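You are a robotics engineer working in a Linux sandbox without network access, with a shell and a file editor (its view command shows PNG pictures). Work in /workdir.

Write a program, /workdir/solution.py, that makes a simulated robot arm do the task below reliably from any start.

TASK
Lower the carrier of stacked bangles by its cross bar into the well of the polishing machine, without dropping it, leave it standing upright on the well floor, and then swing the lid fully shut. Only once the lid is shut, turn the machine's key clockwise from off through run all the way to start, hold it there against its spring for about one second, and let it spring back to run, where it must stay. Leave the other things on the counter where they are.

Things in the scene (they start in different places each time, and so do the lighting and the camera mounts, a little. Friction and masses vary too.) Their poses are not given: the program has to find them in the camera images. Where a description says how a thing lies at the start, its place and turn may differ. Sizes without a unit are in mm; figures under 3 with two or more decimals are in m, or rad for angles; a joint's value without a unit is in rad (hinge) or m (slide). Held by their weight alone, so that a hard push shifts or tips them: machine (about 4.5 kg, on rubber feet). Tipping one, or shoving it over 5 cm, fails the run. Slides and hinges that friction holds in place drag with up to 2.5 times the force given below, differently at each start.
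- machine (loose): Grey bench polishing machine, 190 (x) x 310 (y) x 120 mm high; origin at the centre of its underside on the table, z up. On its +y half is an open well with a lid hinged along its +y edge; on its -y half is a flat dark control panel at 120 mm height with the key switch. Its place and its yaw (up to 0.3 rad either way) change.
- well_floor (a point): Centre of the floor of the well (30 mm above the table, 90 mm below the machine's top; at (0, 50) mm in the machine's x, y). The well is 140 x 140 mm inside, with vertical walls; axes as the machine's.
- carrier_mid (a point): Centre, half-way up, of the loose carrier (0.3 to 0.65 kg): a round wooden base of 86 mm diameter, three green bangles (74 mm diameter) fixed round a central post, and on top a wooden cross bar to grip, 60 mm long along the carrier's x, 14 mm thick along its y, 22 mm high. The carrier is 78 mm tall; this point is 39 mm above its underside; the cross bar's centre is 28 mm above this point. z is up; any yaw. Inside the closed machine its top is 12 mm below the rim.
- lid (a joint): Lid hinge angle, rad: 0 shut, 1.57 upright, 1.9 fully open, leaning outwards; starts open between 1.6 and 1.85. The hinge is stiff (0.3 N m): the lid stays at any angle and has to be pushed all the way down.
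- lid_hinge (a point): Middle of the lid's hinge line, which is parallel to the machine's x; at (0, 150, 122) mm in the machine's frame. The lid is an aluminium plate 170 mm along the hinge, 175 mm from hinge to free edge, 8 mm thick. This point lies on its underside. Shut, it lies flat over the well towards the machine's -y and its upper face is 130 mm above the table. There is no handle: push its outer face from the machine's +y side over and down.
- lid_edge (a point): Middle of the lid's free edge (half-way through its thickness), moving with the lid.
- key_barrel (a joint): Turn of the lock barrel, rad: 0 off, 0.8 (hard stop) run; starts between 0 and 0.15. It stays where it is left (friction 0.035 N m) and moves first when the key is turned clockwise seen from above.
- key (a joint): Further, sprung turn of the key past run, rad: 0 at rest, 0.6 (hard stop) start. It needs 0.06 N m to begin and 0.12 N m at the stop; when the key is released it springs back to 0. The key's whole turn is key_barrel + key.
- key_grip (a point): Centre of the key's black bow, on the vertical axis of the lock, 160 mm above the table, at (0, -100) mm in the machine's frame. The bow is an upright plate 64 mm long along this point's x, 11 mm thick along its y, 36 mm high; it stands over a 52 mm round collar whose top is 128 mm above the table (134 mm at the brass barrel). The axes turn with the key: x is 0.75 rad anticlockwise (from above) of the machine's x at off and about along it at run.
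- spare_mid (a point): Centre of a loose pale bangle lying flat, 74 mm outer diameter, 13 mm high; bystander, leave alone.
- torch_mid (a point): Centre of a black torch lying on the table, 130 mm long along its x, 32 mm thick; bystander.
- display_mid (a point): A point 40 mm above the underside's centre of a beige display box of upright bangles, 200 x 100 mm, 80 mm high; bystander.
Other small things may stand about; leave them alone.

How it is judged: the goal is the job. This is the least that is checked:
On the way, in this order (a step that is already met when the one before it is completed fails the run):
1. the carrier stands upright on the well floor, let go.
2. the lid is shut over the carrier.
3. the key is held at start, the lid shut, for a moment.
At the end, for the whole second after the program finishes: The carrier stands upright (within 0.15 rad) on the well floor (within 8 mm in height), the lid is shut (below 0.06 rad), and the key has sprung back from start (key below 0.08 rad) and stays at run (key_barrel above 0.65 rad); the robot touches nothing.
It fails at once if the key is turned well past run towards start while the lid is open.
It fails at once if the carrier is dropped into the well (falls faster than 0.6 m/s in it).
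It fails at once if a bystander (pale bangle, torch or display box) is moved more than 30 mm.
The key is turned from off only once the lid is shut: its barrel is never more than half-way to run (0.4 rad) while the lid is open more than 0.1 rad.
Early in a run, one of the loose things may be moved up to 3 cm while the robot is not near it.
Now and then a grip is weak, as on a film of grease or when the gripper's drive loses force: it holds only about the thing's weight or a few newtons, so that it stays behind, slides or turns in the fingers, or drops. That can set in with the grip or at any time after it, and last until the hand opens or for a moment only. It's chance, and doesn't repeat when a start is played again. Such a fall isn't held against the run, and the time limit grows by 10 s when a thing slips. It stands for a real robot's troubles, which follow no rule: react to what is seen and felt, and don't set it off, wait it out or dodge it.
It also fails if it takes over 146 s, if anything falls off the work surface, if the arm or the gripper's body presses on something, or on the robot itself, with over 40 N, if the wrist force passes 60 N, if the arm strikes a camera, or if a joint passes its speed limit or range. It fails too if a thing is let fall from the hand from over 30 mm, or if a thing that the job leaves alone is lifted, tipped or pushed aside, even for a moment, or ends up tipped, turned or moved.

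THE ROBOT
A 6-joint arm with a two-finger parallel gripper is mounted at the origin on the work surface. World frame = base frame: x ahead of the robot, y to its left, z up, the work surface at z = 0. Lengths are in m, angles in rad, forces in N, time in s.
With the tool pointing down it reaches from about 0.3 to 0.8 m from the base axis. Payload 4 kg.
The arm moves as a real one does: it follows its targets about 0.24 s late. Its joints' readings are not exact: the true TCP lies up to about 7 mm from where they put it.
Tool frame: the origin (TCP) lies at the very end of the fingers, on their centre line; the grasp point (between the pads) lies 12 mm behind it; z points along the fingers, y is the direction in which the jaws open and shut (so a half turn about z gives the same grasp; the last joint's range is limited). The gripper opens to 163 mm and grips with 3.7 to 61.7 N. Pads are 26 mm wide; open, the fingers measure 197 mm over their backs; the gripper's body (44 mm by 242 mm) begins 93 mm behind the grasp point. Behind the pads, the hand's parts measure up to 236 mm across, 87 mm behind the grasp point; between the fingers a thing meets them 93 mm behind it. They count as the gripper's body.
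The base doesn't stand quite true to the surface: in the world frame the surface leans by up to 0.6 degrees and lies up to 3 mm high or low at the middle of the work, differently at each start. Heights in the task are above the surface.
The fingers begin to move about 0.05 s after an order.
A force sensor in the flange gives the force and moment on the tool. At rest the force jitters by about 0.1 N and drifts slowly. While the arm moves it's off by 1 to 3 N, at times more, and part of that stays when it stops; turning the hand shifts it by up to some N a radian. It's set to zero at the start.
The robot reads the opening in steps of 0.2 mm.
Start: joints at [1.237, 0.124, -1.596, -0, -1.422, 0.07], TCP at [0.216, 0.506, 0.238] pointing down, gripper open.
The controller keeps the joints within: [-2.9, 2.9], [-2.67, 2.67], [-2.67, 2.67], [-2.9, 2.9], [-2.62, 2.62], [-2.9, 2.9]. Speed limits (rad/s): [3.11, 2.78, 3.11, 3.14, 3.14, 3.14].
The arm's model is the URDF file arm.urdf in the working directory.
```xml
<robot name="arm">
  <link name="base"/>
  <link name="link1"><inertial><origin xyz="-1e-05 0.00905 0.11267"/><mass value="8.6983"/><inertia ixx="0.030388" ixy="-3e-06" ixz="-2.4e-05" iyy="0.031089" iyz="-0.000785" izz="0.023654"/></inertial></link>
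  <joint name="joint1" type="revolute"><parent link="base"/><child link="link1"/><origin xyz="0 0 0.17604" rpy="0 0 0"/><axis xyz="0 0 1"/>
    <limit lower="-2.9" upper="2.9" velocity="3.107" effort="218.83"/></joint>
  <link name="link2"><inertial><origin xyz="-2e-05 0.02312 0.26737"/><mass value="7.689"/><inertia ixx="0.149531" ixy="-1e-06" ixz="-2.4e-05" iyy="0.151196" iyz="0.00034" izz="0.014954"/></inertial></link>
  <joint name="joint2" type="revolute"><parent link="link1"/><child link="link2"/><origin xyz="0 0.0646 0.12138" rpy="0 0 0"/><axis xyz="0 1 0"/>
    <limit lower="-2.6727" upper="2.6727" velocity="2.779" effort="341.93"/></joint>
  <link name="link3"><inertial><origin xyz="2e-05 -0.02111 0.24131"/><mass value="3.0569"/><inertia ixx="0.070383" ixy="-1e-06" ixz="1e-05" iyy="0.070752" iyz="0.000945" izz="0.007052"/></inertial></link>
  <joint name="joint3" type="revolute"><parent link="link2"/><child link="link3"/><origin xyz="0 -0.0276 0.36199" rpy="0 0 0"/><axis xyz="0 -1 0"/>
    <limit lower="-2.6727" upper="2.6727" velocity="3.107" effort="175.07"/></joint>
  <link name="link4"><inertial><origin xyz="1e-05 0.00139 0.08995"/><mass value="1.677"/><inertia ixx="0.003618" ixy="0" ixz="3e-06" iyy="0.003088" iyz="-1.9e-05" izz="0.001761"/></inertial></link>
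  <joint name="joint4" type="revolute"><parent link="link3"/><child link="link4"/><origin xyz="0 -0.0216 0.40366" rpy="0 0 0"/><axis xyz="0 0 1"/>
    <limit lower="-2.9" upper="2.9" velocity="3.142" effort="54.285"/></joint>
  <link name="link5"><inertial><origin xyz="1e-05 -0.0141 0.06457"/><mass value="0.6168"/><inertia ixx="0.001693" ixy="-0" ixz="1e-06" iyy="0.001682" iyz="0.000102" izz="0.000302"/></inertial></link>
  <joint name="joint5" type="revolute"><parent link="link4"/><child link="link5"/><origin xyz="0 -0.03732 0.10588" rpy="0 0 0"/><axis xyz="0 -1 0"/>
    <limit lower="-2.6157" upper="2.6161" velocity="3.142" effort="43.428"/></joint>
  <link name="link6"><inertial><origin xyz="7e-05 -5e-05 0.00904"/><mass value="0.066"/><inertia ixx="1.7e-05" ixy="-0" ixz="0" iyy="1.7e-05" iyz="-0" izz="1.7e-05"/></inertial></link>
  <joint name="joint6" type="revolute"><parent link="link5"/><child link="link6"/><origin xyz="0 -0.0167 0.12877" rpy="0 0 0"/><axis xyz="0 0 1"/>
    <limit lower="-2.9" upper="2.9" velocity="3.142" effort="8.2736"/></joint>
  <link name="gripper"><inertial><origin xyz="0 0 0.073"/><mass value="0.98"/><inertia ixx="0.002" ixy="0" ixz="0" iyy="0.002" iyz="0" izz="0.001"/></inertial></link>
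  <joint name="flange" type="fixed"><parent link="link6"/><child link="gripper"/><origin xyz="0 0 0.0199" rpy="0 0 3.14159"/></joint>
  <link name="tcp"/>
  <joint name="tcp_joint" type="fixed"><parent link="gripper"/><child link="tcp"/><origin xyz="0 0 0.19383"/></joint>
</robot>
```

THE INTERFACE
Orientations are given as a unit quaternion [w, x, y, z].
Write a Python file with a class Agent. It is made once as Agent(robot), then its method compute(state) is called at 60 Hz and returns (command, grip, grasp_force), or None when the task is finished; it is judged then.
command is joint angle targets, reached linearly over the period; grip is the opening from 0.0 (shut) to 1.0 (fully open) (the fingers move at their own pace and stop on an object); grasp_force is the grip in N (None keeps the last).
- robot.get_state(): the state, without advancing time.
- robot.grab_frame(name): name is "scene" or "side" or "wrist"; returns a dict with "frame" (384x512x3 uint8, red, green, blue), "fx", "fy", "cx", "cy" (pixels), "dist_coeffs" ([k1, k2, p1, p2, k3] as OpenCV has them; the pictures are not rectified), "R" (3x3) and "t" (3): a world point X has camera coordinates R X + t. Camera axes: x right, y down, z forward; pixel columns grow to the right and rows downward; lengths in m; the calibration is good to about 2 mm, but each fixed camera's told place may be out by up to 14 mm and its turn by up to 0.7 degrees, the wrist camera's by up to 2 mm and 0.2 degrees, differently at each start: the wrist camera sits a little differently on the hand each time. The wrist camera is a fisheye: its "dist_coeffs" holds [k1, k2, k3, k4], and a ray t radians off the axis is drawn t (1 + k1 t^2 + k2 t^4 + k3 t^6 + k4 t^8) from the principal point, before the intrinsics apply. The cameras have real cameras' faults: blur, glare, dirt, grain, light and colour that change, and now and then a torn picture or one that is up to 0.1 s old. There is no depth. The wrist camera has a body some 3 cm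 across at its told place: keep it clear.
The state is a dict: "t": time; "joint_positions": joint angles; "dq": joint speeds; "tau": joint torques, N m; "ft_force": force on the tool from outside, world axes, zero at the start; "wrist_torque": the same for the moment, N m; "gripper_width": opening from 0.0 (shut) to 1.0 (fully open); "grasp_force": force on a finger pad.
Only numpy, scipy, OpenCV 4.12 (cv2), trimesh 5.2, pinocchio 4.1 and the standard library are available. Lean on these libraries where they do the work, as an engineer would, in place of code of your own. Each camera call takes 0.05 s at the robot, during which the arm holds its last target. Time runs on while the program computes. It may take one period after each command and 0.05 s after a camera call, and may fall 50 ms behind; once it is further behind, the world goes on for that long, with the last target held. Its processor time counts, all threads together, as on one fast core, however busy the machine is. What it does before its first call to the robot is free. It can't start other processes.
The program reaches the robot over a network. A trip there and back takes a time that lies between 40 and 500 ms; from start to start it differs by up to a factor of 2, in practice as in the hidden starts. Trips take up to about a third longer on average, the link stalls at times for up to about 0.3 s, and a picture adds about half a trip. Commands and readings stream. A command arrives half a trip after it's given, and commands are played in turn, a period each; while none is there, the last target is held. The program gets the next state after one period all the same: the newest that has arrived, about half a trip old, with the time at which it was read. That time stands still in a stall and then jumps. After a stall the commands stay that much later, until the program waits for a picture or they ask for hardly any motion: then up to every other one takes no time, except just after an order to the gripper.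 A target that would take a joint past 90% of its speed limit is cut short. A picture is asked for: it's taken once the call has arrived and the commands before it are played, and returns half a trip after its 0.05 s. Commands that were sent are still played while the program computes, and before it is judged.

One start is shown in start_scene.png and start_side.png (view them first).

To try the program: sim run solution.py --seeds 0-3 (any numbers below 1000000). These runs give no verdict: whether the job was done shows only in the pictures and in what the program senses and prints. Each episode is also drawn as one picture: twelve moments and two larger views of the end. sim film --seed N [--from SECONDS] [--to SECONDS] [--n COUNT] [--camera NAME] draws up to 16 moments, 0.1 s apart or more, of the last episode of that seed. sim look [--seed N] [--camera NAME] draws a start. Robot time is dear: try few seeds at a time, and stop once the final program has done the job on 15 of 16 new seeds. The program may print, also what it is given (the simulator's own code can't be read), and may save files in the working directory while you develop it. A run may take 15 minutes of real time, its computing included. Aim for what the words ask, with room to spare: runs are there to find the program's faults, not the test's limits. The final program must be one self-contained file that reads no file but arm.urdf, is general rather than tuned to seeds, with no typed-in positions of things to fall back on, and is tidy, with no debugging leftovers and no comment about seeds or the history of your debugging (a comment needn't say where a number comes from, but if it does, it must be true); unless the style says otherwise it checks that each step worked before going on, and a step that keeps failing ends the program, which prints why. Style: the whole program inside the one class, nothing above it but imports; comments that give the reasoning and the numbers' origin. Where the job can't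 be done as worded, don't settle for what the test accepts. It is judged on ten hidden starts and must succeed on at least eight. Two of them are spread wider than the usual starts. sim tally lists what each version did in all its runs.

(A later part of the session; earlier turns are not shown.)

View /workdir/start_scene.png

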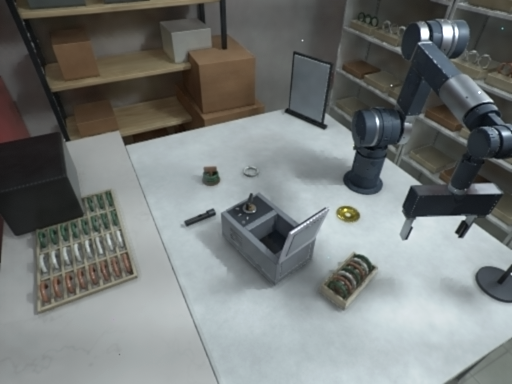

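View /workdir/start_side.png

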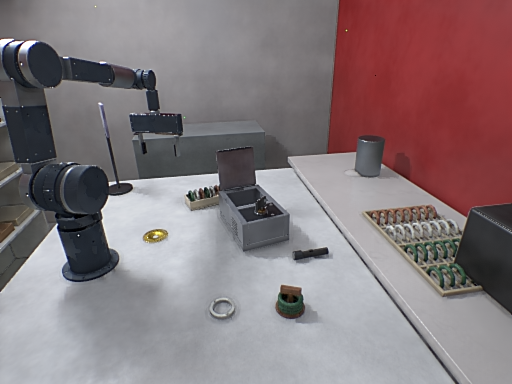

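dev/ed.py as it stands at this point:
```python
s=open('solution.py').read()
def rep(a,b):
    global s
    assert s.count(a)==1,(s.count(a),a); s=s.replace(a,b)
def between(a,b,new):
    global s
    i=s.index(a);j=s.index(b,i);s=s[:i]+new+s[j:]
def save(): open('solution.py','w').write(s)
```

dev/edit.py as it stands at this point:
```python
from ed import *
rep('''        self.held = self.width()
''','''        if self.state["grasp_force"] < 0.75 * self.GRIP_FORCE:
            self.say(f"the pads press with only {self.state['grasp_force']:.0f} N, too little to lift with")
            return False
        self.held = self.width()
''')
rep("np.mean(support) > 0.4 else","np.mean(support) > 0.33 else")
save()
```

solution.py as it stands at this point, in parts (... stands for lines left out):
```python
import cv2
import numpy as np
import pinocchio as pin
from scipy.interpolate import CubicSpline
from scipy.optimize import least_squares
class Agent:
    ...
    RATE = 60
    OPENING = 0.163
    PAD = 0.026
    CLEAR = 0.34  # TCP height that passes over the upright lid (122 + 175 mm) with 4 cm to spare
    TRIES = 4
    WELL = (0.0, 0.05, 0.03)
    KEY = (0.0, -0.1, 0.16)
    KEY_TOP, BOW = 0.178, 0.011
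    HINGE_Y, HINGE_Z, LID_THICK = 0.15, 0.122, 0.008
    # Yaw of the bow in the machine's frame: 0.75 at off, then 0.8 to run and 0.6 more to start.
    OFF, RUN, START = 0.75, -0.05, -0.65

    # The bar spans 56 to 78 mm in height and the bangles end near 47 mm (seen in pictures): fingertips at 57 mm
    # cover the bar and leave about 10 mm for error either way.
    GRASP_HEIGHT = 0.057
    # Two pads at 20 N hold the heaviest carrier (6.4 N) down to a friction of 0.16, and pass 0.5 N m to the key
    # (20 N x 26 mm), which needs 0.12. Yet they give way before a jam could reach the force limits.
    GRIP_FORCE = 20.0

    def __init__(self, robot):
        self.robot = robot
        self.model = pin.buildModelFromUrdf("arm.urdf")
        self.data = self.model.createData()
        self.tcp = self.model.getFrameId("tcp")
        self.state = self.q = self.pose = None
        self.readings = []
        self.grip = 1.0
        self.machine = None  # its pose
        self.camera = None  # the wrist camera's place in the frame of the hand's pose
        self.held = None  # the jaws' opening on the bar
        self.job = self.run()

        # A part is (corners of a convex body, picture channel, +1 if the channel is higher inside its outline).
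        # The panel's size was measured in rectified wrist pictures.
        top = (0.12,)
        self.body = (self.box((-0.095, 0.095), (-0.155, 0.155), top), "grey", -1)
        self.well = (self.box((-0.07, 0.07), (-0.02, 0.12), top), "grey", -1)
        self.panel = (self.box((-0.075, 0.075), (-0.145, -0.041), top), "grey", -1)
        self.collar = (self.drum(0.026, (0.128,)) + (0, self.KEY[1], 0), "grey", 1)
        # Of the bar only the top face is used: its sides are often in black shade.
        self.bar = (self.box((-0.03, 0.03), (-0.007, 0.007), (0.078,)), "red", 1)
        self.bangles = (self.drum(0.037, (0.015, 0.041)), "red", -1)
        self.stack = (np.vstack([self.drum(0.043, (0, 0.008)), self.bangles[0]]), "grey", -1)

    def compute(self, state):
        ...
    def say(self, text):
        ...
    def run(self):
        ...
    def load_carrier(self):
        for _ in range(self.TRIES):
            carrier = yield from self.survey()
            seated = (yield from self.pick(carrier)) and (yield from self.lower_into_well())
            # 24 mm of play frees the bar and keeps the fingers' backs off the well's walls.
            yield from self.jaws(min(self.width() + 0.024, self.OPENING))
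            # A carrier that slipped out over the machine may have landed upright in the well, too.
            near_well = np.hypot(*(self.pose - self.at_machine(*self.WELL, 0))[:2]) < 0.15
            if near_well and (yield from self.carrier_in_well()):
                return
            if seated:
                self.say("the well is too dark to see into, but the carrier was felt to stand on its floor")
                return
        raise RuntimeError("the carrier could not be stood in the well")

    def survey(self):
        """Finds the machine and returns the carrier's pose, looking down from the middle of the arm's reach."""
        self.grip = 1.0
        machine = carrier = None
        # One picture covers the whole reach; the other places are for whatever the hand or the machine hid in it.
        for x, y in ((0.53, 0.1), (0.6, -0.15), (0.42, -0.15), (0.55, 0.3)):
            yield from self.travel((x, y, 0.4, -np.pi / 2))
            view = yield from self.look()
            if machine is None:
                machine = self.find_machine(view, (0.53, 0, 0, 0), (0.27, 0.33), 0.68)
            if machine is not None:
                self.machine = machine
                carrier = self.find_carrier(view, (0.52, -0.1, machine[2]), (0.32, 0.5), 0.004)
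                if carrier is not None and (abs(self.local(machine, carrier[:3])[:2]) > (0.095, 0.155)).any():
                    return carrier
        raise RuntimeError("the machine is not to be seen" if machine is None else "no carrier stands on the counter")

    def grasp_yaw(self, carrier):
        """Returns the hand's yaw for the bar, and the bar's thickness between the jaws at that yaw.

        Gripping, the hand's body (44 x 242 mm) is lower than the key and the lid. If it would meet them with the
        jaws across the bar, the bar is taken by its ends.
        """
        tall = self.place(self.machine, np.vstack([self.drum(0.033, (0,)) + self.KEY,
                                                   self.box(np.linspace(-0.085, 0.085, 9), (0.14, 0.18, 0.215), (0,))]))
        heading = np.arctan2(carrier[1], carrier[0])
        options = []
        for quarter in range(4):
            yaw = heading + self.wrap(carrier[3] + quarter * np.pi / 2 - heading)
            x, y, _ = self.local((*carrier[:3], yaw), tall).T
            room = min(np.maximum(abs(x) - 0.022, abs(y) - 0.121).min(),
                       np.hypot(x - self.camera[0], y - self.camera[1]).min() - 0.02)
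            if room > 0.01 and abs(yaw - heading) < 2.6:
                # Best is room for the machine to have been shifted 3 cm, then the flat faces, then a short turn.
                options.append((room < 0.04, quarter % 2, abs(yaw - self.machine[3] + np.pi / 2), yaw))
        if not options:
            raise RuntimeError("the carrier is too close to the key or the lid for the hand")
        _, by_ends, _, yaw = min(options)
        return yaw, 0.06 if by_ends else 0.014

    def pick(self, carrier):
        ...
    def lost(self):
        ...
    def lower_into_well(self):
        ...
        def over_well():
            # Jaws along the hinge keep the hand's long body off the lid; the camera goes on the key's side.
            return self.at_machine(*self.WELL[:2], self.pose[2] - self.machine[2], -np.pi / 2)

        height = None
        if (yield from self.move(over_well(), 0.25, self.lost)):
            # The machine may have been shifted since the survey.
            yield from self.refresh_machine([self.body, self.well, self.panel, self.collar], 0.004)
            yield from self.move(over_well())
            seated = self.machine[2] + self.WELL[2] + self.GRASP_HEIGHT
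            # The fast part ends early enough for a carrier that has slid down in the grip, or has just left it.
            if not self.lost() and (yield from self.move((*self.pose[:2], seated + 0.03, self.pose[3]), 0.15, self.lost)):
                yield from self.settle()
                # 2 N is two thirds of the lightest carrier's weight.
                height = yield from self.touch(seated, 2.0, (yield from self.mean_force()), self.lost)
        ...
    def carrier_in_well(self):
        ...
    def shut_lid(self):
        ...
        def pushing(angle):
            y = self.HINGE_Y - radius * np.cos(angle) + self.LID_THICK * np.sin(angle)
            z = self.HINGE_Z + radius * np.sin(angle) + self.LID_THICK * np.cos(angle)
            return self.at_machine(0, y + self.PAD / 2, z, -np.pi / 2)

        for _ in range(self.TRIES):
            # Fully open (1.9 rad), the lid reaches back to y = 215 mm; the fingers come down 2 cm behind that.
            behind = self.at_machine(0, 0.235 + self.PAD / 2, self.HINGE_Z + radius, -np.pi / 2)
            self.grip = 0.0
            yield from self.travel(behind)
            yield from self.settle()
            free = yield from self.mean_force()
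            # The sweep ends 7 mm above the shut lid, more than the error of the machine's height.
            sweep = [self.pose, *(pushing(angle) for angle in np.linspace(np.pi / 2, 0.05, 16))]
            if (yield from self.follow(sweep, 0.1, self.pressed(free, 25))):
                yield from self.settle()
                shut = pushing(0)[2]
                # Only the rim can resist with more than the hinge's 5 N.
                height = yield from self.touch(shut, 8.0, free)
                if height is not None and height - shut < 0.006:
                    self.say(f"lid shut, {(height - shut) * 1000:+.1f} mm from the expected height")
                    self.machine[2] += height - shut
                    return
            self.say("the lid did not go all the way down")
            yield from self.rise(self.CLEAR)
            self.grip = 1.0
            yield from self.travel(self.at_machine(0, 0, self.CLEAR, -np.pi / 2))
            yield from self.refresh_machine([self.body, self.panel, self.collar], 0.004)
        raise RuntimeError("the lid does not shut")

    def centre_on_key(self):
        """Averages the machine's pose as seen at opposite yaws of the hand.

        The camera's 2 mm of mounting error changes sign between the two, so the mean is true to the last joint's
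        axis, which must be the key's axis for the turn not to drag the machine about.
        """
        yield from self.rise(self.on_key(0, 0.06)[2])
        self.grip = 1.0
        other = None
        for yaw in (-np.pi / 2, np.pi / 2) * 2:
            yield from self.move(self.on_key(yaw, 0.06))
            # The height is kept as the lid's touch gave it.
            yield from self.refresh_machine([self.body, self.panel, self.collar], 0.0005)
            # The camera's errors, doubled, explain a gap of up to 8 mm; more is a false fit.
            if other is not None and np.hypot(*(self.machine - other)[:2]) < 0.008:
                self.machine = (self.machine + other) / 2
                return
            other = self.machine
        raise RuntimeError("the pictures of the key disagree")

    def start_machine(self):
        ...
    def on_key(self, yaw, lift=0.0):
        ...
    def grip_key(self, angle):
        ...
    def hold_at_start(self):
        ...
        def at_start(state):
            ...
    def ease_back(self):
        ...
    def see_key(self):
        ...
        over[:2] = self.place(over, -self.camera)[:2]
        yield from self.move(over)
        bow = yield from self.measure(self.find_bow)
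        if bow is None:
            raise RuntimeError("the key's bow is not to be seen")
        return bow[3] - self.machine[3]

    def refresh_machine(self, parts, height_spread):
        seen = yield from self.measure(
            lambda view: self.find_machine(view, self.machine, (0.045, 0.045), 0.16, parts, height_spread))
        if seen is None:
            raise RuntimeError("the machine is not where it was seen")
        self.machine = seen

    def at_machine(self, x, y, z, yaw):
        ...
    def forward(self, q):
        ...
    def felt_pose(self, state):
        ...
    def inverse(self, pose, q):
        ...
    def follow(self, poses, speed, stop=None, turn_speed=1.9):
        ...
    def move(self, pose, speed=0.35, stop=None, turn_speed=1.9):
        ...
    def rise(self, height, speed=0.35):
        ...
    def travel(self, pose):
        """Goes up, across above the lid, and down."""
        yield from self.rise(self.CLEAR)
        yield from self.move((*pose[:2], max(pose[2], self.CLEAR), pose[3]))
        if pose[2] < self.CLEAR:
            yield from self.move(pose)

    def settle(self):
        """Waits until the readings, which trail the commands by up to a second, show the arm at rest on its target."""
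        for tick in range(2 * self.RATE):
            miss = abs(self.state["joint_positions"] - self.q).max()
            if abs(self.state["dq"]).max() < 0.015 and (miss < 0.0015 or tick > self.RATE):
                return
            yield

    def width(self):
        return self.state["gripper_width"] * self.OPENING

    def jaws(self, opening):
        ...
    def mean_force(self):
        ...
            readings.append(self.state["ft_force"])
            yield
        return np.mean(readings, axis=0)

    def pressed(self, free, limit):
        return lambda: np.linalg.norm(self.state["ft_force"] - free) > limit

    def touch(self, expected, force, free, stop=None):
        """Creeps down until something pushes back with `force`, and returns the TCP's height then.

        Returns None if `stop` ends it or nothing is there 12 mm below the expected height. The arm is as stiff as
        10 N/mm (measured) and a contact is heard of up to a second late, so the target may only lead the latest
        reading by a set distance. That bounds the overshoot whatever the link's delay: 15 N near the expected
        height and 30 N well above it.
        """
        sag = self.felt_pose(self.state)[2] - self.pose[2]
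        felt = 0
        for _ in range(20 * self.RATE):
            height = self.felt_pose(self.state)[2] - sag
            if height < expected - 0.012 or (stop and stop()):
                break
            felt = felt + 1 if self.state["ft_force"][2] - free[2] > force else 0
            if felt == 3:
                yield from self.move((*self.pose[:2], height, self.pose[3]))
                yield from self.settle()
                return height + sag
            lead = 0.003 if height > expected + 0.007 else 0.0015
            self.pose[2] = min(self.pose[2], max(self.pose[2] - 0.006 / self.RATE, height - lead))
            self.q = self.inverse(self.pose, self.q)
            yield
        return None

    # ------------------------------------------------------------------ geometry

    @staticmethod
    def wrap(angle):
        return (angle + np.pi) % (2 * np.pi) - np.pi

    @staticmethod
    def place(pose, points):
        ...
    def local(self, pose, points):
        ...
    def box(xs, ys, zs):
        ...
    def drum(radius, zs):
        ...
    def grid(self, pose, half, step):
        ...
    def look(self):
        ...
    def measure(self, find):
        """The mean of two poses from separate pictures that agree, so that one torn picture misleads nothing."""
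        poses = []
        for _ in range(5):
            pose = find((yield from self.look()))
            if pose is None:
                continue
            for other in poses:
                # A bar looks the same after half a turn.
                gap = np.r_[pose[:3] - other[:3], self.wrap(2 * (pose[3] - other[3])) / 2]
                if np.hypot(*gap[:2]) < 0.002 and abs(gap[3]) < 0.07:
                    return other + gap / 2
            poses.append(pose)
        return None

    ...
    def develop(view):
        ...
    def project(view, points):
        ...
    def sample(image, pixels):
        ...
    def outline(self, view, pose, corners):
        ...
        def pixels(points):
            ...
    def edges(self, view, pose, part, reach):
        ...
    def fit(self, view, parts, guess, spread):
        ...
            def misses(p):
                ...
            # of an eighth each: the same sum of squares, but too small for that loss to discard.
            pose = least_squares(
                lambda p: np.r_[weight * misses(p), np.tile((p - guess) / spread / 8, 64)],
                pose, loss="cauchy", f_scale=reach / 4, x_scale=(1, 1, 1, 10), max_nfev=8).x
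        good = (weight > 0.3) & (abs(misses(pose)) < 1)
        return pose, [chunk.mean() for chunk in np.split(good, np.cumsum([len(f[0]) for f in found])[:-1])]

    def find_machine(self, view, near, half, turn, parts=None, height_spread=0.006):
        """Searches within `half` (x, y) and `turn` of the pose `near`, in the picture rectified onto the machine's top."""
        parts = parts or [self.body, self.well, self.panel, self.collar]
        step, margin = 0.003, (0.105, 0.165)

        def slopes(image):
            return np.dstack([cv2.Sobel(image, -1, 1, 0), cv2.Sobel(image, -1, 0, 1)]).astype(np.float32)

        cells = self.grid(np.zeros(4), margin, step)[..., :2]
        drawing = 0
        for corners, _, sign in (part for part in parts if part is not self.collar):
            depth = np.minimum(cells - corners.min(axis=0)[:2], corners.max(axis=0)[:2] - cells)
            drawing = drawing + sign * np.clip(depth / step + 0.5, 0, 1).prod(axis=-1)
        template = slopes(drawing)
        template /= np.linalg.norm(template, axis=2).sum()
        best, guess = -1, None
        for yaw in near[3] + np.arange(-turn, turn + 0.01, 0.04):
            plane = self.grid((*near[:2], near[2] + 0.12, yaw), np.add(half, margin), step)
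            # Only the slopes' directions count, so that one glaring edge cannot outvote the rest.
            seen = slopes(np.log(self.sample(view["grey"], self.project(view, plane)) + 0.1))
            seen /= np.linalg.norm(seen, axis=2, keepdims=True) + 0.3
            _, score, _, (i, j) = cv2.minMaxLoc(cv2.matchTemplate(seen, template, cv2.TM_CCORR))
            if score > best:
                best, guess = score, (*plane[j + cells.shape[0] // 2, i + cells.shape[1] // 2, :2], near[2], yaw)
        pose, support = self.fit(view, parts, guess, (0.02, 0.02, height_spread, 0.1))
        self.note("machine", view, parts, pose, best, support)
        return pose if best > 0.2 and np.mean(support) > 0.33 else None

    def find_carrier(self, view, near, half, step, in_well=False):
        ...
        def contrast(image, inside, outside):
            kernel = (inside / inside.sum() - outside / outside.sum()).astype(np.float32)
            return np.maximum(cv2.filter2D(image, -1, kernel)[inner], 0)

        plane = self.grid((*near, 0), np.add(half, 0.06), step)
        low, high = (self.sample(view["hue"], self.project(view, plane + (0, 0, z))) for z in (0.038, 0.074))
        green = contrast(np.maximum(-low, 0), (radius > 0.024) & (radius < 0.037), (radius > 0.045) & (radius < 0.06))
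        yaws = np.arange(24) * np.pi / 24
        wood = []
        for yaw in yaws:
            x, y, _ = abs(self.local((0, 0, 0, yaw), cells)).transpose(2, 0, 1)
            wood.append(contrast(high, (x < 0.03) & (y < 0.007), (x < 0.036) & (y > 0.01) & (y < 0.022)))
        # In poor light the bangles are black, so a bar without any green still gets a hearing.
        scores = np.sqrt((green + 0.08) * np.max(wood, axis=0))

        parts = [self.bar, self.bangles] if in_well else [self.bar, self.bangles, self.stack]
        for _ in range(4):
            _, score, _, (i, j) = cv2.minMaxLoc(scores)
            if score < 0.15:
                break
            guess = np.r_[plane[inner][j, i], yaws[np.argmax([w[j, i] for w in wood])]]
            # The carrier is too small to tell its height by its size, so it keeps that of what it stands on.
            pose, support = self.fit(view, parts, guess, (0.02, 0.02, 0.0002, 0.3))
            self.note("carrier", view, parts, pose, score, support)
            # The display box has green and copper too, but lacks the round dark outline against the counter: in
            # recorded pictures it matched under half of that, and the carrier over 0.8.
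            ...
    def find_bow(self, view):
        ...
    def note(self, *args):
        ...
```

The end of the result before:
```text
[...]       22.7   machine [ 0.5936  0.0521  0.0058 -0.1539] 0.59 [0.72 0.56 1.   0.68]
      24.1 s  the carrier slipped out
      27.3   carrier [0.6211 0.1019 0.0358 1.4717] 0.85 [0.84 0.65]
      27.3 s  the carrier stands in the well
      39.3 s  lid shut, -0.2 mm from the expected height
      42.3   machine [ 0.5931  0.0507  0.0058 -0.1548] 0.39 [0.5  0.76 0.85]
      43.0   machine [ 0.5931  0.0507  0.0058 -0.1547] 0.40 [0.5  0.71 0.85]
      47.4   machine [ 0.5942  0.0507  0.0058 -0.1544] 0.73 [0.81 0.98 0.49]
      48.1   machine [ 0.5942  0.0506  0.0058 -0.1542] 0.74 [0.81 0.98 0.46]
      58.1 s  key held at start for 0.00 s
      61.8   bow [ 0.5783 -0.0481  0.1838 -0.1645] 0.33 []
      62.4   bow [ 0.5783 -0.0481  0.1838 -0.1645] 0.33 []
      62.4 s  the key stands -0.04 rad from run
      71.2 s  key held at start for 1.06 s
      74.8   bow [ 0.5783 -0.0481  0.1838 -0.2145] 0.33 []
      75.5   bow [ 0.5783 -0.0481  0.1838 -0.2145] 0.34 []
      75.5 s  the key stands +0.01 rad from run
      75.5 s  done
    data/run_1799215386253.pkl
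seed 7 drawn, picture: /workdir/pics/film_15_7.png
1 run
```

```bash
cd /workdir; cat > dev/edit.py <<'E'
from ed import *
import ed,re
between("    def touch","    # ------------------------------------------------------------------ geometry",'''    def touch(self, expected, force, free, stop=None):
        """Creeps down until something pushes back with `force`, and returns the TCP's height then.

        Returns None if `stop` ends it or nothing is there 12 mm below the expected height. The arm is about as stiff
        as 10 N/mm (measured) and a contact is heard of up to a second late, so the target only leads the latest
        reading by a set distance. Whatever the link's delay, that keeps the overshoot to about 15 N near the
        expected height and 30 N well above it.
        """
        sag = self.felt_pose(self.state)[2] - self.pose[2]
        last_free = self.state["t"]
        for _ in range(20 * self.RATE):
            height = self.felt_pose(self.state)[2] - sag
            if height < expected - 0.012 or (stop and stop()):
                break
            if self.state["ft_force"][2] - free[2] < force:
                last_free = self.state["t"]
                lead = 0.0027 if height > expected + 0.007 else 0.0012
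                # The least speed, 0.4 mm/s, still builds up the force where the stretched arm is softer.
                self.pose[2] -= np.clip(self.pose[2] - height + lead, 0.0004 / self.RATE, 0.006 / self.RATE)
                self.q = self.inverse(self.pose, self.q)
            elif self.state["t"] - last_free > 0.4:
                # A contact lasts while the target stands still; a blip of the sensor does not.
                yield from self.move((*self.pose[:2], height, self.pose[3]))
                return height + sag
            yield
        return None

''')
rep('''                # 2 N is two thirds of the lightest carrier's weight.
                height = yield from self.touch(seated, 2.0,''','''                # 5 N is beyond the 3 N by which the sensor may be off while the arm moves.
                height = yield from self.touch(seated, 5.0,''')
rep('''                # Only the rim can resist with more than the hinge's 5 N.
                height = yield from self.touch(shut, 8.0, free)''','''                # Only the rim can resist with more than the hinge's 5 N and the sensor's 3 N of error.
                height = yield from self.touch(shut, 9.0, free)''')
between("            seated = (yield from self.pick","            if seated:",'''            lifted = yield from self.pick(carrier)
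            seated = lifted and (yield from self.lower_into_well())
            # 24 mm of play frees the bar and keeps the fingers' backs off the well's walls.
            yield from self.jaws(min(self.width() + 0.024, self.OPENING))
            # A carrier that slipped out over the machine may have landed upright in the well, too.
            near_well = np.hypot(*(self.pose - self.at_machine(*self.WELL, 0))[:2]) < 0.15
            if lifted and near_well and (yield from self.carrier_in_well()):
                return
''')
between("        self.grip = 1.0\n        machine = carrier","    def grasp_yaw",'''        yield from self.rise(self.CLEAR)
        self.grip = 1.0  # open, the fingers are out of the picture's middle
        machine = None
        # The first view covers nearly the whole reach; the others are for what the hand or the machine hid in it.
        for x, y in ((0.53, 0.1), (0.6, -0.15), (0.42, -0.15), (0.55, 0.3)):
            yield from self.move((x, y, 0.4, -np.pi / 2))
            if machine is None:
                # Both searches span the arm's reach; the yaws tried are over twice the stated 0.3 rad.
                machine = yield from self.measure(lambda view: self.find_machine(
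                    view, self.open_machine, (0.53, 0, 0, 0), (0.27, 0.33), 0.68, 0.006))
            if machine is not None:
                self.machine = machine
                carrier = self.find_carrier((yield from self.look()), (0.52, -0.1, machine[2]), (0.32, 0.5), 0.004)
                if carrier is not None and (abs(self.local(machine, carrier[:3])[:2]) > (0.095, 0.155)).any():
                    return carrier
        raise RuntimeError("the machine is not to be seen" if machine is None else "no carrier stands on the counter")

''')
between("        top = (0.12,)","        # Of the bar only",'''        body = (self.box((-0.095, 0.095), (-0.155, 0.155), (0.12,)), "grey", -1)
        well = (self.box((-0.07, 0.07), (-0.02, 0.12), (0.12,)), "grey", -1)
        panel = (self.box((-0.075, 0.075), (-0.145, -0.041), (0.12,)), "grey", -1)
        self.collar = (self.drum(0.026, (0.128,)) + (0, self.KEY[1], 0), "grey", 1)
        self.open_machine = [body, well, panel, self.collar]
        self.shut_machine = [body, panel, self.collar]
''')
ed.s=ed.s.replace("[self.body, self.well, self.panel, self.collar], 0.004","self.open_machine, 0.004").replace("[self.body, self.panel, self.collar]","self.shut_machine")
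rep("self.find_machine(view, self.machine, (0.045, 0.045), 0.16, parts, height_spread))","self.find_machine(view, parts, self.machine, (0.045, 0.045), 0.16, height_spread))")
rep("def find_machine(self, view, near, half, turn, parts=None, height_spread=0.006):","def find_machine(self, view, parts, near, half, turn, height_spread):")
rep("        parts = parts or [self.body, self.well, self.panel, self.collar]\n","")
rep("        return pose if best > 0.2 and","        # A perfect match gives 1 in both; half hidden by the hand or in poor light, the machine gave 0.35 and 0.5.\n        return pose if best > 0.2 and")
rep("if np.hypot(*gap[:2]) < 0.002 and abs(gap[3]) < 0.07:","if np.hypot(*gap[:2]) < 0.002 and abs(gap[2]) < 0.003 and abs(gap[3]) < 0.07:")
rep(" Yet they give way before a jam could reach the force limits.","")
rep("and the carrier over 0.8.","and the carrier about 0.8 or more.")
rep('''    def refresh_machine(self, parts, height_spread):
''','''    def refresh_machine(self, parts, height_spread):
        """Measures the machine anew, searching half as far again as the 3 cm by which it may have been moved."""
''')
ed.s=re.sub(r"^ *self\.note\(.*\n","",ed.s,flags=re.M)
ed.s=ed.s[:ed.s.index("\n    def note")]
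save()
E
PYTHONPATH=dev python dev/edit.py; cat solution.py; awk 'length>120{print FILENAME": "FNR": "length}' solution.py
```

```text
import cv2
import numpy as np
import pinocchio as pin
from scipy.interpolate import CubicSpline
from scipy.optimize import least_squares


class Agent:
    """Loads the carrier into the polishing machine, shuts the lid and starts the machine with its key.

    The job is one generator that yields once per control period. A pose is (x, y, z, yaw) in m and rad; the hand
    points down and its yaw is that of the tool's x, the side on which the wrist camera sits. Everything is measured
    with that camera, because it shares the arm's error (up to 7 mm), which so drops out of short moves. Sizes come
    from the task's description unless a comment says otherwise.
    """

    RATE = 60
    OPENING = 0.163
    PAD = 0.026
    CLEAR = 0.34  # TCP height that passes over the upright lid (122 + 175 mm) with 4 cm to spare
    TRIES = 4

    WELL = (0.0, 0.05, 0.03)
    KEY = (0.0, -0.1, 0.16)
    KEY_TOP, BOW = 0.178, 0.011
    HINGE_Y, HINGE_Z, LID_THICK = 0.15, 0.122, 0.008
    # Yaw of the bow in the machine's frame: 0.75 at off, then 0.8 to run and 0.6 more to start.
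    OFF, RUN, START = 0.75, -0.05, -0.65

    # The bar spans 56 to 78 mm in height and the bangles end near 47 mm (seen in pictures): fingertips at 57 mm
    # cover the bar and leave about 10 mm for error either way.
    GRASP_HEIGHT = 0.057
    # Two pads at 20 N hold the heaviest carrier (6.4 N) down to a friction of 0.16, and pass 0.5 N m to the key
    # (20 N x 26 mm), which needs 0.12.
    GRIP_FORCE = 20.0

    def __init__(self, robot):
        self.robot = robot
        self.model = pin.buildModelFromUrdf("arm.urdf")
        self.data = self.model.createData()
        self.tcp = self.model.getFrameId("tcp")
        self.state = self.q = self.pose = None
        self.readings = []
        self.grip = 1.0
        self.machine = None  # its pose
        self.camera = None  # the wrist camera's place in the frame of the hand's pose
        self.held = None  # the jaws' opening on the bar
        self.job = self.run()

        # A part is (corners of a convex body, picture channel, +1 if the channel is higher inside its outline).
        # The panel's size was measured in rectified wrist pictures.
        body = (self.box((-0.095, 0.095), (-0.155, 0.155), (0.12,)), "grey", -1)
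        well = (self.box((-0.07, 0.07), (-0.02, 0.12), (0.12,)), "grey", -1)
        panel = (self.box((-0.075, 0.075), (-0.145, -0.041), (0.12,)), "grey", -1)
        self.collar = (self.drum(0.026, (0.128,)) + (0, self.KEY[1], 0), "grey", 1)
        self.open_machine = [body, well, panel, self.collar]
        self.shut_machine = [body, panel, self.collar]
        # Of the bar only the top face is used: its sides are often in black shade.
        self.bar = (self.box((-0.03, 0.03), (-0.007, 0.007), (0.078,)), "red", 1)
        self.bangles = (self.drum(0.037, (0.015, 0.041)), "red", -1)
        self.stack = (np.vstack([self.drum(0.043, (0, 0.008)), self.bangles[0]]), "grey", -1)

    def compute(self, state):
        self.state = state
        self.readings.append(state)
        try:
            next(self.job)
        except StopIteration:
            return None
        except RuntimeError as reason:
            self.say(f"giving up: {reason}")
            return None
        return self.q, self.grip, self.GRIP_FORCE

    def say(self, text):
        print(f"{self.state['t']:6.1f} s  {text}")

    # ------------------------------------------------------------------ the job

    def run(self):
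        self.q = np.array(self.state["joint_positions"])
        self.pose = self.felt_pose(self.state)
        yield from self.load_carrier()
        yield from self.shut_lid()
        yield from self.start_machine()
        self.say("done")

    def load_carrier(self):
        for _ in range(self.TRIES):
            carrier = yield from self.survey()
            lifted = yield from self.pick(carrier)
            seated = lifted and (yield from self.lower_into_well())
            # 24 mm of play frees the bar and keeps the fingers' backs off the well's walls.
            yield from self.jaws(min(self.width() + 0.024, self.OPENING))
            # A carrier that slipped out over the machine may have landed upright in the well, too.
            near_well = np.hypot(*(self.pose - self.at_machine(*self.WELL, 0))[:2]) < 0.15
            if lifted and near_well and (yield from self.carrier_in_well()):
                return
            if seated:
                self.say("the well is too dark to see into, but the carrier was felt to stand on its floor")
                return
        raise RuntimeError("the carrier could not be stood in the well")

    def survey(self):
        """Finds the machine and returns the carrier's pose, looking down from the middle of the arm's reach."""
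        yield from self.rise(self.CLEAR)
        self.grip = 1.0  # open, the fingers are out of the picture's middle
        machine = None
        # The first view covers nearly the whole reach; the others are for what the hand or the machine hid in it.
        for x, y in ((0.53, 0.1), (0.6, -0.15), (0.42, -0.15), (0.55, 0.3)):
            yield from self.move((x, y, 0.4, -np.pi / 2))
            if machine is None:
                # Both searches span the arm's reach; the yaws tried are over twice the stated 0.3 rad.
                machine = yield from self.measure(lambda view: self.find_machine(
                    view, self.open_machine, (0.53, 0, 0, 0), (0.27, 0.33), 0.68, 0.006))
            if machine is not None:
                self.machine = machine
                carrier = self.find_carrier((yield from self.look()), (0.52, -0.1, machine[2]), (0.32, 0.5), 0.004)
                if carrier is not None and (abs(self.local(machine, carrier[:3])[:2]) > (0.095, 0.155)).any():
                    return carrier
        raise RuntimeError("the machine is not to be seen" if machine is None else "no carrier stands on the counter")

    def grasp_yaw(self, carrier):
        """Returns the hand's yaw for the bar, and the bar's thickness between the jaws at that yaw.

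        Gripping, the hand's body (44 x 242 mm) is lower than the key and the lid. If it would meet them with the
        jaws across the bar, the bar is taken by its ends.
        """
        tall = self.place(self.machine, np.vstack([self.drum(0.033, (0,)) + self.KEY,
                                                   self.box(np.linspace(-0.085, 0.085, 9), (0.14, 0.18, 0.215), (0,))]))
        heading = np.arctan2(carrier[1], carrier[0])
        options = []
        for quarter in range(4):
            yaw = heading + self.wrap(carrier[3] + quarter * np.pi / 2 - heading)
            x, y, _ = self.local((*carrier[:3], yaw), tall).T
            room = min(np.maximum(abs(x) - 0.022, abs(y) - 0.121).min(),
                       np.hypot(x - self.camera[0], y - self.camera[1]).min() - 0.02)
            if room > 0.01 and abs(yaw - heading) < 2.6:
                # Best is room for the machine to have been shifted 3 cm, then the flat faces, then a short turn.
                options.append((room < 0.04, quarter % 2, abs(yaw - self.machine[3] + np.pi / 2), yaw))
        if not options:
            raise RuntimeError("the carrier is too close to the key or the lid for the hand")
        _, by_ends, _, yaw = min(options)
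        return yaw, 0.06 if by_ends else 0.014

    def pick(self, carrier):
        """Grips the bar and lifts the carrier. Returns whether it hangs in the hand."""
        self.grip = 0.7
        yaw, thickness = self.grasp_yaw(carrier)
        yield from self.travel((*carrier[:2], carrier[2] + self.KEY_TOP + 0.025, yaw))
        for _ in range(self.TRIES):
            carrier = yield from self.measure(lambda view: self.find_carrier(view, carrier[:3], (0.06, 0.06), 0.002))
            if carrier is None:
                self.say("the carrier is not where it was seen")
                return False
            yaw, thickness = self.grasp_yaw(carrier)
            # The fit is only trusted from above the bar, where an error in height hardly shifts it sideways.
            if np.hypot(*(carrier - self.pose)[:2]) < 0.015 and abs(yaw - self.pose[3]) < 0.25:
                break
            yield from self.move((*carrier[:2], self.pose[2], yaw))
        else:
            self.say("the hand does not get in line with the bar")
            return False

        self.grip = (thickness + 0.026) / self.OPENING
        grasp = np.r_[carrier[:2], carrier[2] + self.GRASP_HEIGHT, yaw]
        yield from self.move(grasp + (0, 0, 0.035, 0))
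        yield from self.settle()
        if not (yield from self.move(grasp, 0.04, self.pressed((yield from self.mean_force()), 8))):
            self.say("the fingers met something on the way to the bar")
            return False
        yield from self.settle()
        yield from self.jaws(0)
        if abs(self.width() - thickness) > 0.004:
            self.say(f"the jaws shut to {self.width() * 1000:.1f} mm, which is not the bar")
            return False
        if self.state["grasp_force"] < 0.75 * self.GRIP_FORCE:
            self.say(f"the pads press with only {self.state['grasp_force']:.0f} N, too little to lift with")
            return False
        self.held = self.width()
        # The lift clears the key (or the lid, coming from behind it) even if the whole 22 mm of bar slides through.
        behind_lid = self.local(self.machine, carrier[:3])[1] > 0.08
        if not (yield from self.move(grasp + (0, 0, 0.33 if behind_lid else 0.205, 0), 0.2, self.lost)):
            self.say("the carrier slipped out in the lift")
            return False
        return True

    def lost(self):
        return abs(self.width() - self.held) > 0.005

    def lower_into_well(self):
        """Returns whether the floor took the carrier's weight at the height at which it must stand upright."""
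        def over_well():
            # Jaws along the hinge keep the hand's long body off the lid; the camera goes on the key's side.
            return self.at_machine(*self.WELL[:2], self.pose[2] - self.machine[2], -np.pi / 2)

        height = None
        if (yield from self.move(over_well(), 0.25, self.lost)):
            # The machine may have been shifted since the survey.
            yield from self.refresh_machine(self.open_machine, 0.004)
            yield from self.move(over_well())
            seated = self.machine[2] + self.WELL[2] + self.GRASP_HEIGHT
            # The fast part ends early enough for a carrier that has slid down in the grip, or has just left it.
            if not self.lost() and (yield from self.move((*self.pose[:2], seated + 0.03, self.pose[3]), 0.15, self.lost)):
                yield from self.settle()
                # 5 N is beyond the 3 N by which the sensor may be off while the arm moves.
                height = yield from self.touch(seated, 5.0, (yield from self.mean_force()), self.lost)
        if self.lost():
            self.say("the carrier slipped out")
            return False
        if height is None:
            raise RuntimeError("no floor is felt under the carrier")
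        self.say(f"carrier set down {(height - seated) * 1000:+.1f} mm from the expected height")
        # Tilted by 0.15 rad, the base's edge would have touched 6 mm early.
        return abs(height - seated) < 0.006

    def carrier_in_well(self):
        """Looks down into the well for an upright carrier, first from near by and then from straight above."""
        yield from self.rise(self.machine[2] + 0.2, 0.15)
        self.grip = 1.0
        for y, z in ((0.08, self.pose[2] - self.machine[2]), (0.08, self.CLEAR), (0.12, self.CLEAR)):
            yield from self.move(self.at_machine(0, y, z, -np.pi / 2))
            view = yield from self.look()
            # The base has 27 mm of play each way.
            if self.find_carrier(view, self.place(self.machine, self.WELL), (0.036, 0.036), 0.002, True) is not None:
                self.say("the carrier stands in the well")
                return True
        return False

    def shut_lid(self):
        """Walks the shut fingers' leading bottom edge along a circle about the hinge, then presses the lid home."""
        radius = 0.145  # 30 mm inside the free edge: the hinge's 0.75 N m at most takes 5 N there

        def pushing(angle):
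            y = self.HINGE_Y - radius * np.cos(angle) + self.LID_THICK * np.sin(angle)
            z = self.HINGE_Z + radius * np.sin(angle) + self.LID_THICK * np.cos(angle)
            return self.at_machine(0, y + self.PAD / 2, z, -np.pi / 2)

        for _ in range(self.TRIES):
            # Fully open (1.9 rad), the lid reaches back to y = 215 mm; the fingers come down 2 cm behind that.
            behind = self.at_machine(0, 0.235 + self.PAD / 2, self.HINGE_Z + radius, -np.pi / 2)
            self.grip = 0.0
            yield from self.travel(behind)
            yield from self.settle()
            free = yield from self.mean_force()
            # The sweep ends 7 mm above the shut lid, more than the error of the machine's height.
            sweep = [self.pose, *(pushing(angle) for angle in np.linspace(np.pi / 2, 0.05, 16))]
            if (yield from self.follow(sweep, 0.1, self.pressed(free, 25))):
                yield from self.settle()
                shut = pushing(0)[2]
                # Only the rim can resist with more than the hinge's 5 N and the sensor's 3 N of error.
                height = yield from self.touch(shut, 9.0, free)
                if height is not None and height - shut < 0.006:
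                    self.say(f"lid shut, {(height - shut) * 1000:+.1f} mm from the expected height")
                    self.machine[2] += height - shut
                    return
            self.say("the lid did not go all the way down")
            yield from self.rise(self.CLEAR)
            self.grip = 1.0
            yield from self.travel(self.at_machine(0, 0, self.CLEAR, -np.pi / 2))
            yield from self.refresh_machine(self.shut_machine, 0.004)
        raise RuntimeError("the lid does not shut")

    def centre_on_key(self):
        """Averages the machine's pose as seen at opposite yaws of the hand.

        The camera's 2 mm of mounting error changes sign between the two, so the mean is true to the last joint's
        axis, which must be the key's axis for the turn not to drag the machine about.
        """
        yield from self.rise(self.on_key(0, 0.06)[2])
        self.grip = 1.0
        other = None
        for yaw in (-np.pi / 2, np.pi / 2) * 2:
            yield from self.move(self.on_key(yaw, 0.06))
            # The height is kept as the lid's touch gave it.
            yield from self.refresh_machine(self.shut_machine, 0.0005)
            # The camera's errors, doubled, explain a gap of up to 8 mm; more is a false fit.
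            if other is not None and np.hypot(*(self.machine - other)[:2]) < 0.008:
                self.machine = (self.machine + other) / 2
                return
            other = self.machine
< truncated lines 282-441 >
...)
        yield from self.move((*pose[:2], max(pose[2], self.CLEAR), pose[3]))
        if pose[2] < self.CLEAR:
            yield from self.move(pose)

    def settle(self):
        """Waits until the readings, which trail the commands by up to a second, show the arm at rest on its target."""
        for tick in range(2 * self.RATE):
            miss = abs(self.state["joint_positions"] - self.q).max()
            if abs(self.state["dq"]).max() < 0.015 and (miss < 0.0015 or tick > self.RATE):
                return
            yield

    def width(self):
        return self.state["gripper_width"] * self.OPENING

    def jaws(self, opening):
        """Orders an opening, and waits until the fingers have it or have stood still on something for a while."""
        self.grip = opening / self.OPENING
        begun = since = self.state["t"]
        last = self.width()
        while abs(self.width() - opening) > 0.001:
            yield
            if abs(self.width() - last) > 0.0003:
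                since, last = self.state["t"], self.width()
            # Until a round trip has passed, standing still only means that the order has not arrived.
            answered = since > begun or self.state["t"] - begun > 1.5
            if answered and self.state["t"] - since > 0.3:
                return

    def mean_force(self):
        """The force sensor's offset shifts with every move, so each contact is judged against a fresh mean."""
        readings = []
        for _ in range(8):
            readings.append(self.state["ft_force"])
            yield
        return np.mean(readings, axis=0)

    def pressed(self, free, limit):
        return lambda: np.linalg.norm(self.state["ft_force"] - free) > limit

    def touch(self, expected, force, free, stop=None):
        """Creeps down until something pushes back with `force`, and returns the TCP's height then.

        Returns None if `stop` ends it or nothing is there 12 mm below the expected height. The arm is about as stiff
        as 10 N/mm (measured) and a contact is heard of up to a second late, so the target only leads the latest
        reading by a set distance. Whatever the link's delay, that keeps the overshoot to about 15 N near the
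        expected height and 30 N well above it.
        """
        sag = self.felt_pose(self.state)[2] - self.pose[2]
        last_free = self.state["t"]
        for _ in range(20 * self.RATE):
            height = self.felt_pose(self.state)[2] - sag
            if height < expected - 0.012 or (stop and stop()):
                break
            if self.state["ft_force"][2] - free[2] < force:
                last_free = self.state["t"]
                lead = 0.0027 if height > expected + 0.007 else 0.0012
                # The least speed, 0.4 mm/s, still builds up the force where the stretched arm is softer.
                self.pose[2] -= np.clip(self.pose[2] - height + lead, 0.0004 / self.RATE, 0.006 / self.RATE)
                self.q = self.inverse(self.pose, self.q)
            elif self.state["t"] - last_free > 0.4:
                # A contact lasts while the target stands still; a blip of the sensor does not.
                yield from self.move((*self.pose[:2], height, self.pose[3]))
                return height + sag
            yield
        return None

    # ------------------------------------------------------------------ geometry

    @staticmethod
    def wrap(angle):
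        return (angle + np.pi) % (2 * np.pi) - np.pi

    @staticmethod
    def place(pose, points):
        """Takes points from the frame of `pose` to the world."""
        c, s = np.cos(pose[3]), np.sin(pose[3])
        return np.asarray(points) @ np.array([[c, s, 0], [-s, c, 0], [0, 0, 1]]) + pose[:3]

    def local(self, pose, points):
        """Takes points from the world to the frame of `pose`."""
        return self.place((0, 0, 0, -pose[3]), np.subtract(points, pose[:3]))

    @staticmethod
    def box(xs, ys, zs):
        return np.array([(x, y, z) for x in xs for y in ys for z in zs], float)

    @staticmethod
    def drum(radius, zs):
        return np.array([(radius * np.cos(a), radius * np.sin(a), z) for a in np.arange(36) * np.pi / 18 for z in zs])

    def grid(self, pose, half, step):
        xs, ys = (np.arange(-round(h / step), round(h / step) + 1) * step for h in half)
        return self.place(pose, np.stack([*np.meshgrid(xs, ys), np.zeros((len(ys), len(xs)))], axis=-1))

    # ------------------------------------------------------------------ vision

    def look(self):
        yield from self.settle()
        view = self.develop(self.robot.grab_frame("wrist"))
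        self.camera = self.local(self.pose, -view["R"].T @ view["t"])
        yield
        return view

    def measure(self, find):
        """The mean of two poses from separate pictures that agree, so that one torn picture misleads nothing."""
        poses = []
        for _ in range(5):
            pose = find((yield from self.look()))
            if pose is None:
                continue
            for other in poses:
                # A bar looks the same after half a turn.
                gap = np.r_[pose[:3] - other[:3], self.wrap(2 * (pose[3] - other[3])) / 2]
                if np.hypot(*gap[:2]) < 0.002 and abs(gap[2]) < 0.003 and abs(gap[3]) < 0.07:
                    return other + gap / 2
            poses.append(pose)
        return None

    @staticmethod
    def develop(view):
        """Adds the channels that the fits use, scaled so that the counter is white whatever the light."""
        rgb = cv2.GaussianBlur(view["frame"].astype(np.float32), (0, 0), 0.7)
        # The rows below 220 show the hand; the counter is the brightest large thing above them.
        rgb /= np.percentile(rgb[20:220:2, 80:430:2].reshape(-1, 3), 70, axis=0).astype(np.float32) + 1
        red = rgb[..., 0] - rgb[..., 1]  # wood is positive, the bangles are negative, greys are zero
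        hue = np.clip(4 * red / (rgb[..., 0] + rgb[..., 1] + 0.1), -1, 1)
        return dict(view, grey=rgb.mean(axis=2), red=red, hue=hue, brass=np.maximum(rgb[..., 0] - rgb[..., 2], 0))

    @staticmethod
    def project(view, points):
        """Pixels of world points in the fisheye. OpenCV's version also builds Jacobians, too slow for whole planes."""
        c = points @ view["R"].T + view["t"]
        off_axis = np.hypot(c[..., 0], c[..., 1]) + 1e-12
        angle = np.arctan2(off_axis, c[..., 2])
        drawn = angle * np.polyval([*view["dist_coeffs"][::-1], 1], angle ** 2)
        return c[..., :2] * (drawn / off_axis)[..., None] * (view["fx"], view["fy"]) + (view["cx"], view["cy"])

    @staticmethod
    def sample(image, pixels):
        return cv2.remap(image, pixels.astype(np.float32), None, cv2.INTER_LINEAR, borderMode=cv2.BORDER_REPLICATE)

    def outline(self, view, pose, corners):
        """Points 4 mm apart on a convex body's silhouette, in its own frame, with their outward normals in the picture."""
        def pixels(points):
            return self.project(view, self.place(pose, points))

        ring = corners[cv2.convexHull(pixels(corners).astype(np.float32), returnPoints=False).ravel()]
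        ring = np.vstack([ring, ring[:1]])
        run = np.r_[0, np.cumsum(np.linalg.norm(np.diff(ring, axis=0), axis=1))]
        at = np.arange(0.002, run[-1] - 0.001, 0.004)
        points, ahead, behind = (np.stack([np.interp(at + d, run, axis) for axis in ring.T], axis=1) for d in (0, 0.001, -0.001))
        along = pixels(ahead) - pixels(behind)
        return points, along[:, ::-1] * (1, -1) / (np.linalg.norm(along, axis=1, keepdims=True) + 1e-9)

    def edges(self, view, pose, part, reach):
        """For each outline point, the strongest step of the right sign within `reach` pixels, and a weight for it."""
        corners, channel, sign = part
        steps = np.arange(-reach - 0.5, reach + 0.51, 0.25)
        points, outward = self.outline(view, pose, corners)
        pixels = self.project(view, self.place(pose, points))
        profile = self.sample(view[channel], pixels[:, None] + steps[:, None] * outward[:, None])
        drop = cv2.GaussianBlur(sign * (profile[:, :-4] - profile[:, 4:]), (5, 3), 1)
        best, height = drop.argmax(axis=1), drop.max(axis=1)
        # A step of 1 % of the counter's brightness per pixel is about the grain; from 4 % it counts in full.
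        weight = np.clip(height / 0.04, 0, 1) * (height > 0.01) * (best > 0) * (best < drop.shape[1] - 1)
        return points, outward, pixels + steps[best + 2, None] * outward, weight

    def fit(self, view, parts, guess, spread):
        """Pulls the parts' outlines onto the picture's edges; `spread` says how far the guess may be off.

        Returns the pose and, for each part, the share of its outline that lies within a pixel of an edge.
        """
        pose = guess = np.array(guess, float)
        for reach in (4, 3, 2, 2):
            found = [self.edges(view, pose, part, reach) for part in parts]
            points, outward, seen, weight = (np.concatenate(column) for column in zip(*found))

            def misses(p):
                return ((self.project(view, self.place(p, points)) - seen) * outward).sum(axis=1)

            # Shadows and fingers give false edges, hence Cauchy's loss. The pull of the guess is split into 64 terms
            # of an eighth each: the same sum of squares, but too small for that loss to discard.
            pose = least_squares(
                lambda p: np.r_[weight * misses(p), np.tile((p - guess) / spread / 8, 64)],
                pose, loss="cauchy", f_scale=reach / 4, x_scale=(1, 1, 1, 10), max_nfev=8).x
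        good = (weight > 0.3) & (abs(misses(pose)) < 1)
        return pose, [chunk.mean() for chunk in np.split(good, np.cumsum([len(f[0]) for f in found])[:-1])]

    def find_machine(self, view, parts, near, half, turn, height_spread):
        """Searches within `half` (x, y) and `turn` of the pose `near`, in the picture rectified onto the machine's top."""
        step, margin = 0.003, (0.105, 0.165)

        def slopes(image):
            return np.dstack([cv2.Sobel(image, -1, 1, 0), cv2.Sobel(image, -1, 0, 1)]).astype(np.float32)

        cells = self.grid(np.zeros(4), margin, step)[..., :2]
        drawing = 0
        for corners, _, sign in (part for part in parts if part is not self.collar):
            depth = np.minimum(cells - corners.min(axis=0)[:2], corners.max(axis=0)[:2] - cells)
            drawing = drawing + sign * np.clip(depth / step + 0.5, 0, 1).prod(axis=-1)
        template = slopes(drawing)
        template /= np.linalg.norm(template, axis=2).sum()
        best, guess = -1, None
        for yaw in near[3] + np.arange(-turn, turn + 0.01, 0.04):
            plane = self.grid((*near[:2], near[2] + 0.12, yaw), np.add(half, margin), step)
            # Only the slopes' directions count, so that one glaring edge cannot outvote the rest.
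            seen = slopes(np.log(self.sample(view["grey"], self.project(view, plane)) + 0.1))
            seen /= np.linalg.norm(seen, axis=2, keepdims=True) + 0.3
            _, score, _, (i, j) = cv2.minMaxLoc(cv2.matchTemplate(seen, template, cv2.TM_CCORR))
            if score > best:
                best, guess = score, (*plane[j + cells.shape[0] // 2, i + cells.shape[1] // 2, :2], near[2], yaw)
        pose, support = self.fit(view, parts, guess, (0.02, 0.02, height_spread, 0.1))
        # A perfect match gives 1 in both; half hidden by the hand or in poor light, the machine gave 0.35 and 0.5.
        return pose if best > 0.2 and np.mean(support) > 0.33 else None

    def find_carrier(self, view, near, half, step, in_well=False):
        """Searches within `half` (x, y) of the point `near`, at its height, for a wooden bar over a green ring."""
        cells = self.grid(np.zeros(4), (0.06, 0.06), step)
        radius = np.linalg.norm(cells, axis=2)
        rim = len(cells) // 2
        inner = np.s_[rim:-rim, rim:-rim]

        def contrast(image, inside, outside):
            kernel = (inside / inside.sum() - outside / outside.sum()).astype(np.float32)
            return np.maximum(cv2.filter2D(image, -1, kernel)[inner], 0)

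        plane = self.grid((*near, 0), np.add(half, 0.06), step)
        low, high = (self.sample(view["hue"], self.project(view, plane + (0, 0, z))) for z in (0.038, 0.074))
        green = contrast(np.maximum(-low, 0), (radius > 0.024) & (radius < 0.037), (radius > 0.045) & (radius < 0.06))
        yaws = np.arange(24) * np.pi / 24
        wood = []
        for yaw in yaws:
            x, y, _ = abs(self.local((0, 0, 0, yaw), cells)).transpose(2, 0, 1)
            wood.append(contrast(high, (x < 0.03) & (y < 0.007), (x < 0.036) & (y > 0.01) & (y < 0.022)))
        # In poor light the bangles are black, so a bar without any green still gets a hearing.
        scores = np.sqrt((green + 0.08) * np.max(wood, axis=0))

        parts = [self.bar, self.bangles] if in_well else [self.bar, self.bangles, self.stack]
        for _ in range(4):
            _, score, _, (i, j) = cv2.minMaxLoc(scores)
            if score < 0.15:
                break
            guess = np.r_[plane[inner][j, i], yaws[np.argmax([w[j, i] for w in wood])]]
            # The carrier is too small to tell its height by its size, so it keeps that of what it stands on.
            pose, support = self.fit(view, parts, guess, (0.02, 0.02, 0.0002, 0.3))
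            # The display box has green and copper too, but lacks the round dark outline against the counter: in
            # recorded pictures it matched under half of that, and the carrier about 0.8 or more.
            if support[0] > 0.35 and (score > 0.25 if in_well else support[2] > 0.62):
                return pose
            cv2.circle(scores, (i, j), round(0.06 / step), 0, -1)
        return None

    def find_bow(self, view):
        """The pose at which a strip of the bow's width cuts the brass barrel and the bright collar most sharply.

        Only those 52 mm of the bow are used: beyond them it is black on near black.
        """
        # Rows are 0.5 mm apart. Each side of the bow compares the 1.5 mm outside its edge with the 1.5 mm inside.
        profile = np.r_[np.ones(3), 0, -np.ones(3), np.zeros(13), -np.ones(3), 0, np.ones(3)] / 6
        image = np.sqrt(view["grey"] + 0.02) + 2 * view["brass"]
        best, pose = 0.0, None
        for angle in np.arange(self.START - 0.1, self.OFF + 0.1, 0.01):
            bow = self.at_machine(*self.KEY[:2], self.KEY_TOP, angle)
            # The strip is 3 mm wider on either side than the profile, for the camera's error.
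            strip = self.sample(image, self.project(view, self.grid(bow, (0.02, 0.0095), 0.0005)))
            score = np.correlate(strip.mean(axis=1), profile).max()
            if score > best:
                best, pose = score, bow
        return pose
solution.py: 204: 122
solution.py: 386: 122
solution.py: 403: 129
solution.py: 585: 123
solution.py: 593: 129
solution.py: 632: 123
```

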